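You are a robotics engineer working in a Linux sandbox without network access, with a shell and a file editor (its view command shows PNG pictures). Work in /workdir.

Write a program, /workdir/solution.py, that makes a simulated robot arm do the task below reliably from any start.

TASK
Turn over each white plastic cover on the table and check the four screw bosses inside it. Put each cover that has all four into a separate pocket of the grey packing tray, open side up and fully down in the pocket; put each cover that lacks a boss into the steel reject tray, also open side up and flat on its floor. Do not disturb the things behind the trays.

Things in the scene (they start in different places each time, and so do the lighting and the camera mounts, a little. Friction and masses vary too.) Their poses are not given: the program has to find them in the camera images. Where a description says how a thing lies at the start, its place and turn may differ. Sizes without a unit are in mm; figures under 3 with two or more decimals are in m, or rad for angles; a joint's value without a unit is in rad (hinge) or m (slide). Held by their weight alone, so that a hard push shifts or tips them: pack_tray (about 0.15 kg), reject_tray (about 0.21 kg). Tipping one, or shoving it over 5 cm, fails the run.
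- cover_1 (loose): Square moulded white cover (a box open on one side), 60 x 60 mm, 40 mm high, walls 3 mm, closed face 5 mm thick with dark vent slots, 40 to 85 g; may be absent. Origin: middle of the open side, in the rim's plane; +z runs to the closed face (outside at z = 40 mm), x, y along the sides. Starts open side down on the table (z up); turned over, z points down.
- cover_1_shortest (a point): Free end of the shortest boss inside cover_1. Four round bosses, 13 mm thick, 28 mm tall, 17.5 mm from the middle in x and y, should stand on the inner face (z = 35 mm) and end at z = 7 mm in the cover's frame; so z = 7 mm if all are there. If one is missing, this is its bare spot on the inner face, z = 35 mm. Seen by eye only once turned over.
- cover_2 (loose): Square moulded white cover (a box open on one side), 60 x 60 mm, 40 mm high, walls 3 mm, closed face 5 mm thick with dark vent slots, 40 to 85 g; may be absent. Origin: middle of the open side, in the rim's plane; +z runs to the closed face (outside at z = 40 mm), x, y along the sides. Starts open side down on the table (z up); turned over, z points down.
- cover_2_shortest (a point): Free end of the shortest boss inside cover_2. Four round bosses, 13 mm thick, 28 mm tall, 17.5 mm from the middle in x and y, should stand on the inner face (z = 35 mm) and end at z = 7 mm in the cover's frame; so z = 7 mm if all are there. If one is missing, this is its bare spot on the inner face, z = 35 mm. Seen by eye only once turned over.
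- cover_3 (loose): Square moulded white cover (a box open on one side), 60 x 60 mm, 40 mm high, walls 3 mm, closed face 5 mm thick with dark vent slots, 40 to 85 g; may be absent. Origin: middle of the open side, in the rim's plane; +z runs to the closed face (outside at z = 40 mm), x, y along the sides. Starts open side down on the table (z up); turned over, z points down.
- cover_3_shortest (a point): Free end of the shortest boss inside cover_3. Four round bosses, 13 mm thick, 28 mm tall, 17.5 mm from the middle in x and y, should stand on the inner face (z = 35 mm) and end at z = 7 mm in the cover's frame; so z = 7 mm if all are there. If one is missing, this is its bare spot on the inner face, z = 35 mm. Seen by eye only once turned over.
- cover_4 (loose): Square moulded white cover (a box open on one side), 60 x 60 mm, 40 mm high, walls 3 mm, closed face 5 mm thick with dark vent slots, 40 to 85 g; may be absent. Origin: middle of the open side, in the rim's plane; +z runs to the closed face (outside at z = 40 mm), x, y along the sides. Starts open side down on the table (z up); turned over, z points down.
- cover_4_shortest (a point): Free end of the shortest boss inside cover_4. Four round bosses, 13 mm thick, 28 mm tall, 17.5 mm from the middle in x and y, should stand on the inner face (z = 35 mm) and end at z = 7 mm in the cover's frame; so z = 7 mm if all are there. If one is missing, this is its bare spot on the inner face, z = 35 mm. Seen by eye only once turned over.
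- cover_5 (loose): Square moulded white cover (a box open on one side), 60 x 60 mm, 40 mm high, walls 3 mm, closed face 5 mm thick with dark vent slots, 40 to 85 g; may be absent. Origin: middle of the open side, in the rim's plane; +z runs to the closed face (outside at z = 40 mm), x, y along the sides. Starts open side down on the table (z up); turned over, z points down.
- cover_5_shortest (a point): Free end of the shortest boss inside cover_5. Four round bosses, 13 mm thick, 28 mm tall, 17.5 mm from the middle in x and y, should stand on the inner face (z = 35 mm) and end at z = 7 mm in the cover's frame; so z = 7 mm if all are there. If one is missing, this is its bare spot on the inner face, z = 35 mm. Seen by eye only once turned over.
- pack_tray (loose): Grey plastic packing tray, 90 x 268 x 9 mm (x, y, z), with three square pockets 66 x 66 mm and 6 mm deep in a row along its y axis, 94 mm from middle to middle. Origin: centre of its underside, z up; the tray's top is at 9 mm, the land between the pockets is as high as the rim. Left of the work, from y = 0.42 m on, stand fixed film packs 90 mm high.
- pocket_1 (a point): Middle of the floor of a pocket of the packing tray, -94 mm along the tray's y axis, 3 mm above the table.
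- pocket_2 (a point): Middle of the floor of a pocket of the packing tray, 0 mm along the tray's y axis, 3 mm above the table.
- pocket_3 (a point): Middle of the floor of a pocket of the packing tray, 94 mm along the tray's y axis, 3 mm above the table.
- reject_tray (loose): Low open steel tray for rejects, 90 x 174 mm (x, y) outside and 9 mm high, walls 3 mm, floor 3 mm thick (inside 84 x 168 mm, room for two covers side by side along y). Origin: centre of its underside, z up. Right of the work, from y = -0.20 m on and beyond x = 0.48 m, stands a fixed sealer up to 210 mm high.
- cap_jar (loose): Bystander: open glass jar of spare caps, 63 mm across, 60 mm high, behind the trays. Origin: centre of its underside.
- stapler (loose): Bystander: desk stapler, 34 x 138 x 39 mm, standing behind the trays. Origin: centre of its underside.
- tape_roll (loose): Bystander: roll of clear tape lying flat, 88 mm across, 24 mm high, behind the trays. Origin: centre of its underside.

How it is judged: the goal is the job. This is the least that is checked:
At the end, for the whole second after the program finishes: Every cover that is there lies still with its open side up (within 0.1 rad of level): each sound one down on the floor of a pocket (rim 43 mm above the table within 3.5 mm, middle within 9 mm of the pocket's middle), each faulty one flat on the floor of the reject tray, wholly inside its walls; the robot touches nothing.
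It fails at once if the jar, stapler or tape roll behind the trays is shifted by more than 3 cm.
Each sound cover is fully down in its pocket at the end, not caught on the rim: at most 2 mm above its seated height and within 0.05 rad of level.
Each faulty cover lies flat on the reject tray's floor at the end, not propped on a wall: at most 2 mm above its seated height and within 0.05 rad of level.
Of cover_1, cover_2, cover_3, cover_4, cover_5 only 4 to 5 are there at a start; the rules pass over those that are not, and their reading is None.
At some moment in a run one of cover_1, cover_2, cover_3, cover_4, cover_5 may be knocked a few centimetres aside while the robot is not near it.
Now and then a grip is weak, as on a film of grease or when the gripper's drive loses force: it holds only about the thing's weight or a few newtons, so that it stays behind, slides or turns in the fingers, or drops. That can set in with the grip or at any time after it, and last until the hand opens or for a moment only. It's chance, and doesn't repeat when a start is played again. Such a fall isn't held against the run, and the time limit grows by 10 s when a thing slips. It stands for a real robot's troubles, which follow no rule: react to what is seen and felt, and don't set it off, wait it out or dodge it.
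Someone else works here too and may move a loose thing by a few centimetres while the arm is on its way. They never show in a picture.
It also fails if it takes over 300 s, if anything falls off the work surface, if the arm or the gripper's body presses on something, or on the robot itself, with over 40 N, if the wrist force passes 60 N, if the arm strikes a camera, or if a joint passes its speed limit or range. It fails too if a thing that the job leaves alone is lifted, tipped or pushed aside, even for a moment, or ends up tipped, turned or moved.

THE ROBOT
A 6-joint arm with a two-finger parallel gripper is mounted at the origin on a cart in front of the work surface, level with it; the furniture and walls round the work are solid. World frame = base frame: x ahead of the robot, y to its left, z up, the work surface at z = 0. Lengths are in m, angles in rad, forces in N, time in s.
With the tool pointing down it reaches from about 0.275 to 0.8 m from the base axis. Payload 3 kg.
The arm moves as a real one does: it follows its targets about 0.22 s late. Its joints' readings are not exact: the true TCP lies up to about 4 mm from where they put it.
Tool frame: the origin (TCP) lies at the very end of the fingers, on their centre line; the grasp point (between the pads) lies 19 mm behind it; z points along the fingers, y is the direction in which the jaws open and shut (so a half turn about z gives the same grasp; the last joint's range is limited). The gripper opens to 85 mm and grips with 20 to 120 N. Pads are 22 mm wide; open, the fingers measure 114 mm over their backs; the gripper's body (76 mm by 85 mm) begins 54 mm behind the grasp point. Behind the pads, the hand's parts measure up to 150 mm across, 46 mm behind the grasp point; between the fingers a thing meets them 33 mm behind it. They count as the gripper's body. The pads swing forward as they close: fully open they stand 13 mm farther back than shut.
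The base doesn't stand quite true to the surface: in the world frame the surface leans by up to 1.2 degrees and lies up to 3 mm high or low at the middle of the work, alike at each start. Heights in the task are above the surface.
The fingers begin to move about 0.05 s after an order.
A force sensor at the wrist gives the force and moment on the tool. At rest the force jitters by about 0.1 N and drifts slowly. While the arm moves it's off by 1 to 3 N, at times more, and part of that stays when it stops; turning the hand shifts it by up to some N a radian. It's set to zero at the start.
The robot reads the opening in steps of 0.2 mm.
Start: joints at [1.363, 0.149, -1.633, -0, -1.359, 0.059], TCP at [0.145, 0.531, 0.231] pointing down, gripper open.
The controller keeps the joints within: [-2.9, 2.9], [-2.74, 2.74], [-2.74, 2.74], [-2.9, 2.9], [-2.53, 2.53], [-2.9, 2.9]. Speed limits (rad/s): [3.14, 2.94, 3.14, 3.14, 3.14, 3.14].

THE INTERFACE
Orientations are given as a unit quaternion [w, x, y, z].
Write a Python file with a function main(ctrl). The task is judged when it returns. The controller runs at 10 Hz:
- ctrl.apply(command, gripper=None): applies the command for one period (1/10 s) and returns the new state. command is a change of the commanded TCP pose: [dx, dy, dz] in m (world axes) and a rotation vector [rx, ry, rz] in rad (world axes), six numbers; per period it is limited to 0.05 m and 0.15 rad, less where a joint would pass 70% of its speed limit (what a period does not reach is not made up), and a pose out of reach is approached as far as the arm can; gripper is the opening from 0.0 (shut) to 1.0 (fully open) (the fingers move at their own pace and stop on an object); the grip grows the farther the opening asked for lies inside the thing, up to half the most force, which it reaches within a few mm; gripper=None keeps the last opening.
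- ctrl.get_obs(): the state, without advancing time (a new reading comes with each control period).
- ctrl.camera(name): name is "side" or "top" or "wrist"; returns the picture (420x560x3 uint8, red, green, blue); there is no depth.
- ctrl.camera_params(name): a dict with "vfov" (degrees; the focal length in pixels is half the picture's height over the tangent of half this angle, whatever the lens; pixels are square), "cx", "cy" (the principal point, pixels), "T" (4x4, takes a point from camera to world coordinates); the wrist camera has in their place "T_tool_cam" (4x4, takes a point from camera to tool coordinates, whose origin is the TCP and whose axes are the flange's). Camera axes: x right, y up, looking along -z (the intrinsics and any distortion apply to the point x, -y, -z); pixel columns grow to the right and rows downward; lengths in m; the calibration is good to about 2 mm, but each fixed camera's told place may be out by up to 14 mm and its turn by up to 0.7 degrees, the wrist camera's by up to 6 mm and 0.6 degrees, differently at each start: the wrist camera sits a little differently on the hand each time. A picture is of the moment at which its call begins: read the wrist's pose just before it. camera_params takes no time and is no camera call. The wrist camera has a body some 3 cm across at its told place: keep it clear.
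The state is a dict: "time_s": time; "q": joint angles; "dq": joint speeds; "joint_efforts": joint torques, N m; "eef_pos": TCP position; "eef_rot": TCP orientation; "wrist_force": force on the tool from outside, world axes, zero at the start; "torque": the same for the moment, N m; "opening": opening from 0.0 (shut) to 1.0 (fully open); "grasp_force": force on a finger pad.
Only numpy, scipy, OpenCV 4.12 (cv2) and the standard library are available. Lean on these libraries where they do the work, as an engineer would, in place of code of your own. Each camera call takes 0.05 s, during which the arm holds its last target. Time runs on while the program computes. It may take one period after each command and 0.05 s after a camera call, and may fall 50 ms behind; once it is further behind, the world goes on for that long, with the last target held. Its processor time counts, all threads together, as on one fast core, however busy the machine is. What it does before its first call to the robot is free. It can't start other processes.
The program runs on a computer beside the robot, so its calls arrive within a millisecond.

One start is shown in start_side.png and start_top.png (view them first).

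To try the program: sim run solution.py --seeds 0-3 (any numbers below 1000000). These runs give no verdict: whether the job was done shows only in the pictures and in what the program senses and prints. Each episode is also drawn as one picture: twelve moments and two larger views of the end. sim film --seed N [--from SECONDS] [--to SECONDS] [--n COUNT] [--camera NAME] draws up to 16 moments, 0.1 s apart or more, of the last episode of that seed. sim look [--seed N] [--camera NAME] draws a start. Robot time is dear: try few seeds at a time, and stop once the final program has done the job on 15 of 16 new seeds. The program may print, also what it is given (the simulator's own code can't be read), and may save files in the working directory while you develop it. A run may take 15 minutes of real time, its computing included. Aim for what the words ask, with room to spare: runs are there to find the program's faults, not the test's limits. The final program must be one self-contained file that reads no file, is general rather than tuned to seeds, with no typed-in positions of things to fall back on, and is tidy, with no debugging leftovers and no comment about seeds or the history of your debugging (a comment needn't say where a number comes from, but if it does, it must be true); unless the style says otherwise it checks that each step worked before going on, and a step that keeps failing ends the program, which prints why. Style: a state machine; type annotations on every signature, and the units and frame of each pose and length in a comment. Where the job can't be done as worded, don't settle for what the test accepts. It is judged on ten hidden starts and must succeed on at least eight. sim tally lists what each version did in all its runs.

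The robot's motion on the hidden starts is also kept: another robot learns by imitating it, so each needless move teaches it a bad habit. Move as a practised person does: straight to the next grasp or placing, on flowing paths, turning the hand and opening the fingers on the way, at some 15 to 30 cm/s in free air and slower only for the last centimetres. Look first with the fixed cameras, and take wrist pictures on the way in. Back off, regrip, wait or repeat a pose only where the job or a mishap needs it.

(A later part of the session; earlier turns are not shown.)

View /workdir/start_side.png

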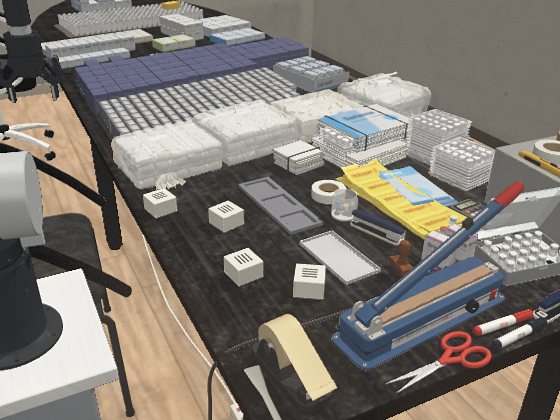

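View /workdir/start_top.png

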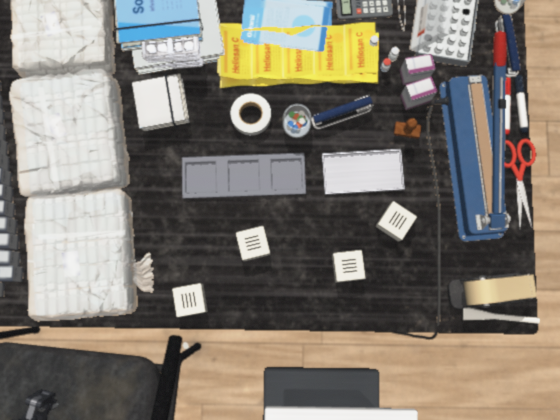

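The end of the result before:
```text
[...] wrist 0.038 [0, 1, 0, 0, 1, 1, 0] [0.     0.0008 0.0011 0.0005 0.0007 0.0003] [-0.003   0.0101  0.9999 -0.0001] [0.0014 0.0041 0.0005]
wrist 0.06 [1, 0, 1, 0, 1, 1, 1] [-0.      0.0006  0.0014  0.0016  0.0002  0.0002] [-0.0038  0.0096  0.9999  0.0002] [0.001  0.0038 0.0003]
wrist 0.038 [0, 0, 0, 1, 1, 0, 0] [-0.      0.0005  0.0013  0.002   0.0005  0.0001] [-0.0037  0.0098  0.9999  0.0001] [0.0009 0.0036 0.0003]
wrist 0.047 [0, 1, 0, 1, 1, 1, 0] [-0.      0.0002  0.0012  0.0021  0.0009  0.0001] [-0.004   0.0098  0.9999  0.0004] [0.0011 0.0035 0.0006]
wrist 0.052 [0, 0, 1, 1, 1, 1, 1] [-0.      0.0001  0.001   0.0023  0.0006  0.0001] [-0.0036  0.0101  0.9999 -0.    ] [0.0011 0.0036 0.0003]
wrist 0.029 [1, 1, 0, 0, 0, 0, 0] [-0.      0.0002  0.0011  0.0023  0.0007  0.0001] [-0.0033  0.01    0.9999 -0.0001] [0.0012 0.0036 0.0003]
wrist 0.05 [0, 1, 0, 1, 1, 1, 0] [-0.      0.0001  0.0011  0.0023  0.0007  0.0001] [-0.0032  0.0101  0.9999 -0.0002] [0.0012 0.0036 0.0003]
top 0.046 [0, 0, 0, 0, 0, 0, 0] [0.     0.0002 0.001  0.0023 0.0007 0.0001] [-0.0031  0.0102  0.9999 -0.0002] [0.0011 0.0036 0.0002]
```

```bash
cd /workdir; sim run test.py --seeds 0
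```

```text
seed 0: stopped at 62.05 s: the program stopped with an error, or used up its computing time (62.05 s)
  peaks (forces smoothed over 0.04 s; joint_speed as a share of its limit): {'wrist_N': 18.65, 'joint_speed': 0.47}; upsets: ['cover_2 knocked at 61.2 s']
  printed:
    4 2
    t 3.85 err [ 0.7096  0.397   1.4194  1.6122 -0.9963] [-0.1255 -1.2382 -0.4412]
     grip 72.27587822014051 0.0 [-0.4983 -0.931  -0.5553]
     grip 58.882903981264626 63.425396494567394 [-7.5077 -0.6191 18.4563]
     grip 58.882903981264626 62.920388504862785 [-1.1647 -2.3599 11.0148]
     grip 58.882903981264626 64.47497930377722 [ 0.138  -0.8116  2.6112]
    [-0.2692  0.6347 -4.4701]
    [-0.6413  0.0593 -4.3523]
    2 [ 0.4001  0.2308  0.0399 -1.57   -0.8707]
    t 7.1 err [-0.1821  0.1639  1.129  -0.5538 -1.4362] [-0.2297 -0.9905 -0.0506]
     press 41.439879196301284 42.70141981229375 [-0.2661 -1.0566 -0.3253]
     press 40.939879196301284 42.43736159859543 [ 0.02   -1.0925  0.0255]
     press 40.439879196301284 42.010999343790694 [-0.1141 -1.125  -0.188 ]
     press 39.939879196301284 41.510535429055736 [ 0.1056 -1.0454 -0.1444]
     press 39.439879196301284 41.00549505451572 [-0.1057 -1.2106 -0.2274]
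     press 38.939879196301284 40.51661490701497 [-0.1515 -0.9741 -0.2484]
     press 38.439879196301284 40.01545262925186 [ 0.1186 -1.0587 -0.1502]
     press 37.939879196301284 39.71307265802204 [-0.5046 -0.3059  2.6927]
     press 37.439879196301284 39.4283326962762 [-0.0649 -0.1131  2.6234]
     press 36.939879196301284 38.78082894748474 [-1.0839 -0.7943  2.9407]
     press 36.439879196301284 38.122890819031326 [-0.3565 -0.7136  3.0122]
     press 35.939879196301284 37.55787068707885 [-0.0903 -0.8221  3.2691]
    released at [400.074  220.3647  27.6951] [ 0.0053 -1.     -0.0015]
     open 65.1175644028103
     open 77.58688524590163
     open 78.0487119437939
    t 10.95 err [ -1.448    1.3946  -1.2601   5.9603 -16.9095] [ 0.2691 -1.2753 -0.8118]
     grip 72.27587822014051 0.0 [ 0.3524 -0.8966 -0.7008]
     grip 58.882903981264626 68.82485155016184 [-2.9281  1.4444 10.1801]
     grip 58.882903981264626 66.84870259836316 [-0.5655 -0.358   1.9316]
     grip 58.882903981264626 66.86446158215404 [-0.379  -0.6618 -0.1422]
    [ 3.0866  0.0703 -5.1143]
    [ 2.7593 -0.0165 -5.4635]
    t 14.3 err [-0.1466  0.1146  0.9907 -0.0093 -1.3349] [-0.3814 -1.1313 -0.2091]
     press 34.70408292719869 36.07025090030365 [-0.2874 -1.4679 -0.3221]
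     press 34.20408292719869 35.76832914143814 [-0.3518 -1.1598 -0.1069]
     press 33.70408292719869 35.35488582237001 [-0.4123 -1.2114 -0.2271]
     press 33.20408292719869 34.82627538876419 [-0.3192 -1.3385 -0.4359]
     press 32.70408292719869 34.29883995203385 [-0.3988 -1.3531 -0.2667]
     press 32.20408292719869 33.792249734653254 [-0.5033 -1.4906 -0.4079]
     press 31.704082927198687 33.36270631742912 [-0.2166 -0.5514  2.2861]
     press 31.204082927198687 33.29548293337124 [-1.371   0.0828  5.6407]
     press 30.704082927198687 33.22049003433456 [-2.7683  0.2345  9.3979]
     press 30.204082927198687 33.18943472060007 [-4.1591  0.1211 13.4212]
     press 29.704082927198687 33.11284023660034 [-5.6725 -0.231  17.6039]
    released at [551.458  262.1484  22.8402] [ 0.0017  0.0017 -1.    ]
     open 64.65573770491802
     open 77.3559718969555
     open 78.0487119437939
    [-0.0008 -0.0009  0.0015  0.0023 -0.0002  0.0011] [-0.0035  0.0103  0.9999 -0.0008] [ 0.0032 -0.003   0.0012]
    t 18.6 err [ 0.21    0.0564  1.2127  1.3054 -1.662 ] [ 0.0283 -0.81   -0.1992]
     grip 72.27587822014051 0.0 [ 0.2999 -0.9144 -0.4617]
     grip 58.882903981264626 65.01152784941951 [-6.9872 -1.0292 15.4258]
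     grip 58.882903981264626 63.72725085384445 [ 0.1676 -1.4858  2.3921]
     grip 58.882903981264626 63.72321279341122 [ 0.0301 -1.4307  2.5324]
    [-0.5953  0.6885 -3.9517]
    [-0.9518 -0.019  -3.8343]
    4 [ 0.4     0.271   0.0404 -1.57   -0.8754]
    t 21.95 err [-0.      0.3206  1.085   0.1234 -0.7354] [-0.1263 -1.0348  0.1082]
     press 42.00677306589873 43.36604198489819 [-0.2326 -1.0918  0.1726]
     press 41.50677306589873 43.064899318732365 [-0.2397 -1.0102 -0.1077]
     press 41.00677306589873 42.59843373383973 [-0.3945 -1.1662  0.0069]
     press 40.50677306589873 42.09887911035986 [-0.2144 -0.765  -0.0982]
     press 40.00677306589873 41.571349667467366 [-0.1103 -0.8652  0.0506]
     press 39.50677306589873 41.08147470000591 [-0.1841 -1.1202 -0.2485]
     press 39.00677306589873 40.57018713151578 [-0.3081 -1.201   0.043 ]
     press 38.50677306589873 40.32507217960024 [-1.3602 -0.6792  4.4274]
     press 38.00677306589873 40.294799422976546 [-3.4771 -0.745  10.9301]
     press 37.50677306589873 40.26962740688094 [-5.1683 -1.0875 16.2066]
    released at [400.2863 260.2779  29.7824] [ 1.      0.0044 -0.0023]
     open 64.65573770491802
     open 77.3559718969555
     open 78.0487119437939
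    t 25.55 err [ -2.0554   1.6038  -1.522    6.5928 -16.2836] [ 0.1116 -1.3076 -0.8707]
     grip 72.27587822014051 0.0 [-0.1085 -0.9752 -0.6741]
     grip 58.882903981264626 68.820626065135 [-2.9621  1.567  10.7662]
     grip 58.882903981264626 66.88659980893135 [-0.5791 -0.4945  1.8949]
     grip 58.882903981264626 66.7524977400899 [-0.3711 -0.5221  0.3003]
    [ 3.0974  0.104  -5.11  ]
    [ 2.7135 -0.0284 -5.5205]
    t 28.65 err [-0.0577  0.28    1.0307 -0.027  -1.8812] [ 0.2499 -1.3471 -0.2056]
     press 33.59487905926866 34.97536773308788 [-0.1503 -1.2403 -0.2067]
     press 33.09487905926866 34.73004848391807 [-0.0041 -1.2178 -0.265 ]
     press 32.594879059268656 34.26425670522763 [-0.0019 -1.0307 -0.0603]
     press 32.094879059268656 33.690588496350166 [-0.1314 -1.1367 -0.0878]
     press 31.59487905926866 33.14979478193775 [ 0.0955 -1.506  -0.1383]
     press 31.09487905926866 32.690717725763655 [-0.2872 -1.3684  2.6138]
     press 30.594879059268656 32.659120023088015 [-0.7386 -0.1955  5.3067]
     press 30.094879059268656 32.65037265843283 [-1.9572 -1.351   7.1777]
     press 29.594879059268656 32.62159482130528 [-2.7635 -0.6964 10.5303]
     press 29.094879059268656 32.60791441500567 [-3.2572 -0.6055 12.9481]
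     press 28.594879059268656 32.57712976083587 [-3.675  -0.1954 15.7844]
    released at [645.2743 154.0532  23.4824] [-0.0035  0.0003 -1.    ]
     open 64.65573770491802
     open 77.3559718969555
     open 78.0487119437939
    [-0.001  -0.0007  0.0016  0.0021 -0.0005  0.0012] [-0.0032  0.0093  1.     -0.0007] [ 0.003  -0.0029  0.0014]
    t 33.3 err [ 0.3     0.3822  1.1697 -1.4997 -1.535 ] [ 0.5002 -0.3433 -0.3822]
     grip 72.27587822014051 0.0 [ 0.3846 -0.3357 -0.3883]
     grip 58.882903981264626 65.2563750743866 [-4.7244 -0.9002 16.7193]
     grip 58.882903981264626 63.84137123823166 [-2.1288 -0.6805  7.9039]
     grip 58.882903981264626 63.84060949087143 [-2.1726 -0.65    7.9968]
    [-1.0055  0.2849 -3.7248]
    [-1.1787 -0.0197 -4.1524]
    13 [ 0.3952  0.1495  0.0404 -1.1008 -0.8772]
    t 37.1 err [ 0.1462  0.2945  1.1382  0.2424 -1.208 ] [ 0.2673 -1.2744  0.2493]
     press 42.115524447228374 43.50016286887516 [ 0.2132 -1.3988  0.2202]
     press 41.615524447228374 43.173215929220476 [ 0.1999 -1.3194  0.203 ]
     press 41.115524447228374 42.72878242573005 [ 0.2934 -1.2512  0.3204]
     press 40.615524447228374 42.20680367918952 [ 0.3575 -1.5281  0.2244]
    released at [400.0954 140.2971  31.6026] [ 1.      0.0007 -0.0011]
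     open 64.65573770491802
     open 77.3559718969555
     open 78.0487119437939
    t 40.0 err [ -0.5044   1.2594  -0.4973   5.0063 -14.0869] [ 0.0899 -0.5224 -0.8487]
     grip 72.27587822014051 0.0 [-0.3766 -1.0054 -0.7811]
     grip 58.882903981264626 68.8272213935852 [-2.3589  0.2429 12.287 ]
     grip 58.882903981264626 66.6567313671112 [-0.3455 -0.4467  3.6021]
     grip 58.882903981264626 66.67483806610107 [ 0.1335 -0.6841  1.8859]
    [ 3.2513  0.2444 -4.9604]
    [ 2.6714 -0.0252 -5.0156]
    t 43.55 err [-0.1166  0.1345  1.1979 -0.4091 -1.1182] [-0.5007 -1.1561 -0.1626]
     press 35.094517695995066 36.49451888989813 [-0.4587 -1.1842  0.1475]
     press 34.594517695995066 36.15691374518737 [-0.5117 -1.159   0.3213]
     press 34.094517695995066 35.714383380131636 [-0.4827 -1.2109  0.0886]
     press 33.594517695995066 35.19694650841333 [-0.4247 -1.5071  0.104 ]
    released at [581.4085 351.7928  24.5484] [-0.001  -0.0003 -1.    ]
     open 64.65573770491802
     open 77.3559718969555
     open 78.0487119437939
    [-0.0008 -0.0004  0.0022  0.0019 -0.0006  0.0015] [-0.0031  0.0091  1.     -0.0007] [ 0.003  -0.0031  0.0015]
    t 48.25 err [ 0.4146  0.3674  1.1685 -0.233  -1.5122] [-0.0066 -0.5052 -0.4622]
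     grip 72.27587822014051 0.0 [ 0.0531 -0.3944 -0.3427]
     grip 58.882903981264626 65.68543374538422 [-4.405  -0.5519 16.9836]
     grip 58.882903981264626 64.93343085050583 [ 0.1367  3.9743 14.5717]
     grip 58.882903981264626 64.93688017129898 [ 0.1934  3.8756 14.554 ]
    [-0.8966 -0.0325 -3.8797]
    [-1.2309 -0.0669 -3.7989]
    14 [ 0.4001  0.1291  0.0407  1.5698 -0.8737]Traceback (most recent call last):
      File "/workdir/test.py", line 683, in main
        pickle.dump((ims,par),open('/workdir/dev/t1.pkl','wb'))
        ~~~~~~~~~~~^^^^^^^^^^^^^^^^^^^^^^^^^^^^^^^^^^^^^^^^^^^^
    OSError: [Errno 27] File too large
    
    t 51.7 err [-0.2585  0.2243  0.8716  0.5744 -0.7174] [-0.3316 -0.2993  0.316 ]
     press 42.215599348447476 43.482469437455784 [-0.1565 -0.291   0.1799]
     press 41.715599348447476 43.21986623804726 [-0.3944 -0.1714 -0.0426]
     press 41.215599348447476 42.80745771779372 [-0.171  -0.2662  0.2837]
     press 40.715599348447476 42.301124241040434 [-0.2264 -0.0951 -0.0786]
    released at [400.1134 140.2824  31.5958] [ 1.     0.004 -0.001]
     open 64.65573770491802
     open 77.3559718969555
     open 78.0487119437939
    t 54.6 err [  0.1507  -1.4577  -0.8943  -4.9883 -13.8093] [-0.2545 -0.7144 -0.5933]
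     grip 72.27587822014051 0.0 [-0.4054 -0.2208 -0.4038]
     grip 58.882903981264626 68.932124376297 [-0.8004 -1.9727 10.5503]
     grip 58.882903981264626 66.83467984199524 [ 0.8046 -0.9799  3.0165]
     grip 58.882903981264626 66.86910510063171 [-0.3469 -0.1388  0.7735]
    [ 2.8243 -0.1124 -4.6101]
    [ 2.431  -0.0403 -4.9651]
    t 59.35 err [ 0.038   0.258   1.2232 -0.3544 -0.2917] [-0.2324 -1.1571  0.0122]
     press 34.860522534890805 36.32886437790213 [ 0.0387 -1.2818 -0.0448]
     press 34.360522534890805 35.99171029304358 [-0.1834 -1.2854 -0.0825]
     press 33.860522534890805 35.51524452860441 [-0.0102 -1.0601  0.1819]
     press 33.360522534890805 35.00540328531944 [ 0.1384 -1.0418 -0.0204]
    released at [649.7936  72.2318  24.6351] [-0.0007 -0.0006 -1.    ]
     open 64.65573770491802
     open 77.3559718969555
     open 78.0487119437939
    [-0.0008  0.0001  0.0024  0.002  -0.0005  0.0017] [-0.0027  0.0094  1.     -0.0008] [ 0.003  -0.0031  0.0014]
    t 62.0 err [ 1.1898  0.5926  0.7366  0.1327 -3.6261] [ 0.5853 -0.9399 -0.1423]
seed 0 drawn, picture: /workdir/pics/film_3_0.png
1 run
```

View /workdir/pics/film_3_0.png

```bash
cd /workdir; ls -la dev/t1.pkl; cat > dev/salv.py <<'E'
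import pickletools,numpy as np,cv2
b=open('dev/t1.pkl','rb').read();ims=[]
try:
    for op,arg,pos in pickletools.genops(b):
        if isinstance(arg,(bytes,bytearray)) and len(arg)==420*560*3: ims.append(np.frombuffer(arg,'u1').reshape(420,560,3))
except Exception as e: print(e)
print(len(ims));np.save('dev/t1.npy',np.array(ims))
sel=[9,11,15,19,24,26,27,29,32,33,35,37]
cv2.imwrite('dev/m.png',np.vstack([np.hstack([ims[k][:,:,::-1] for k in sel[i:i+3]]) for i in range(0,12,3)]))
E
python3 dev/salv.py
```

View /workdir/dev/m.png

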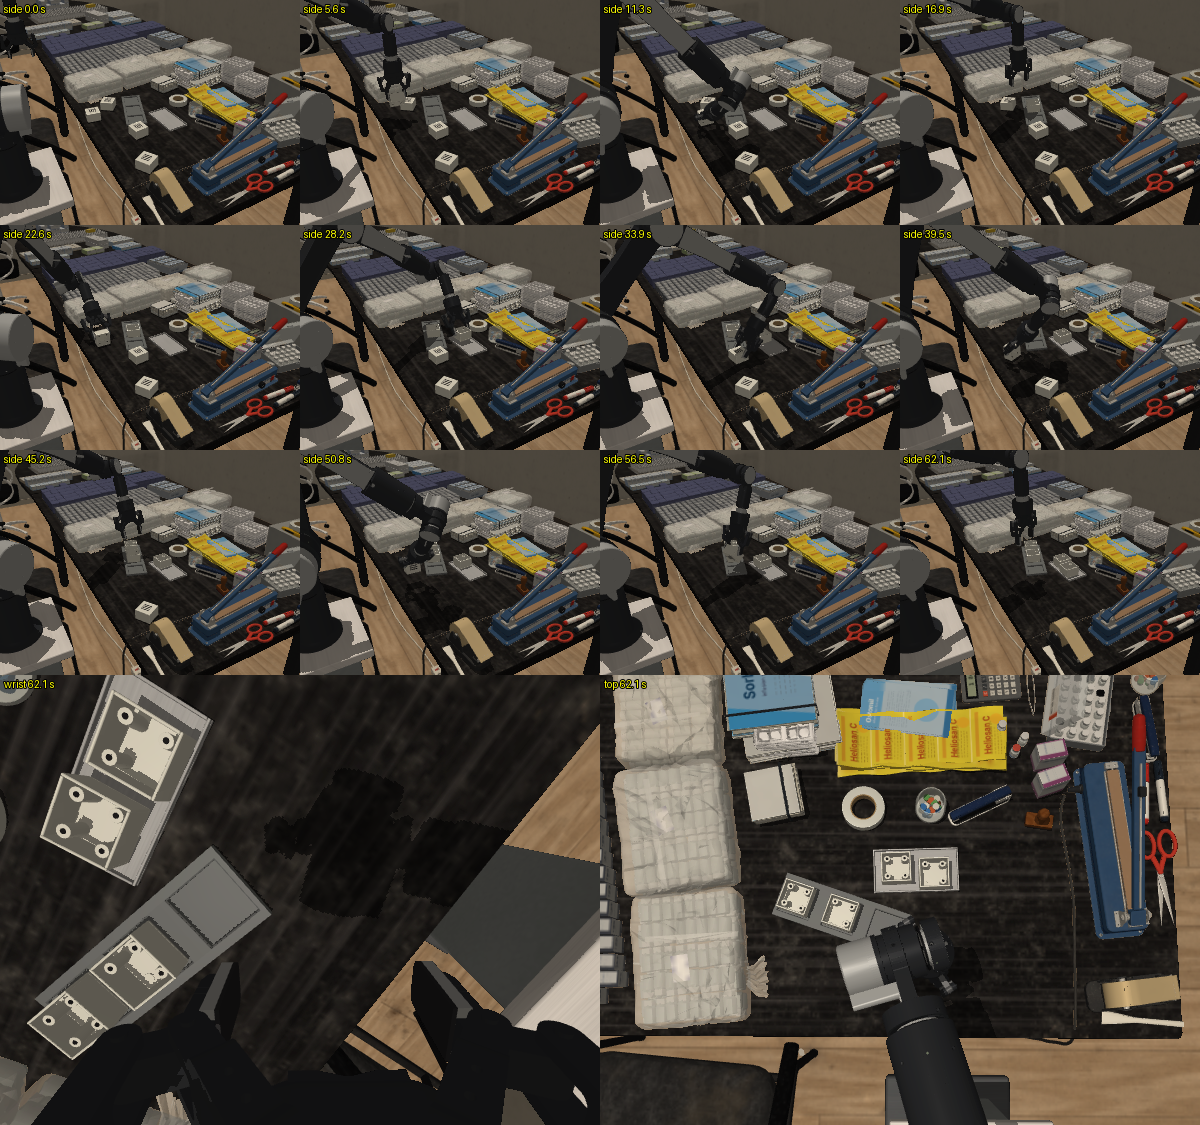

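```text
-rw-r--r-- 1 agent agent 67108864 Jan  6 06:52 dev/t1.pkl
expected 705600 bytes in a bytes4, but only 621946 remain
94
```

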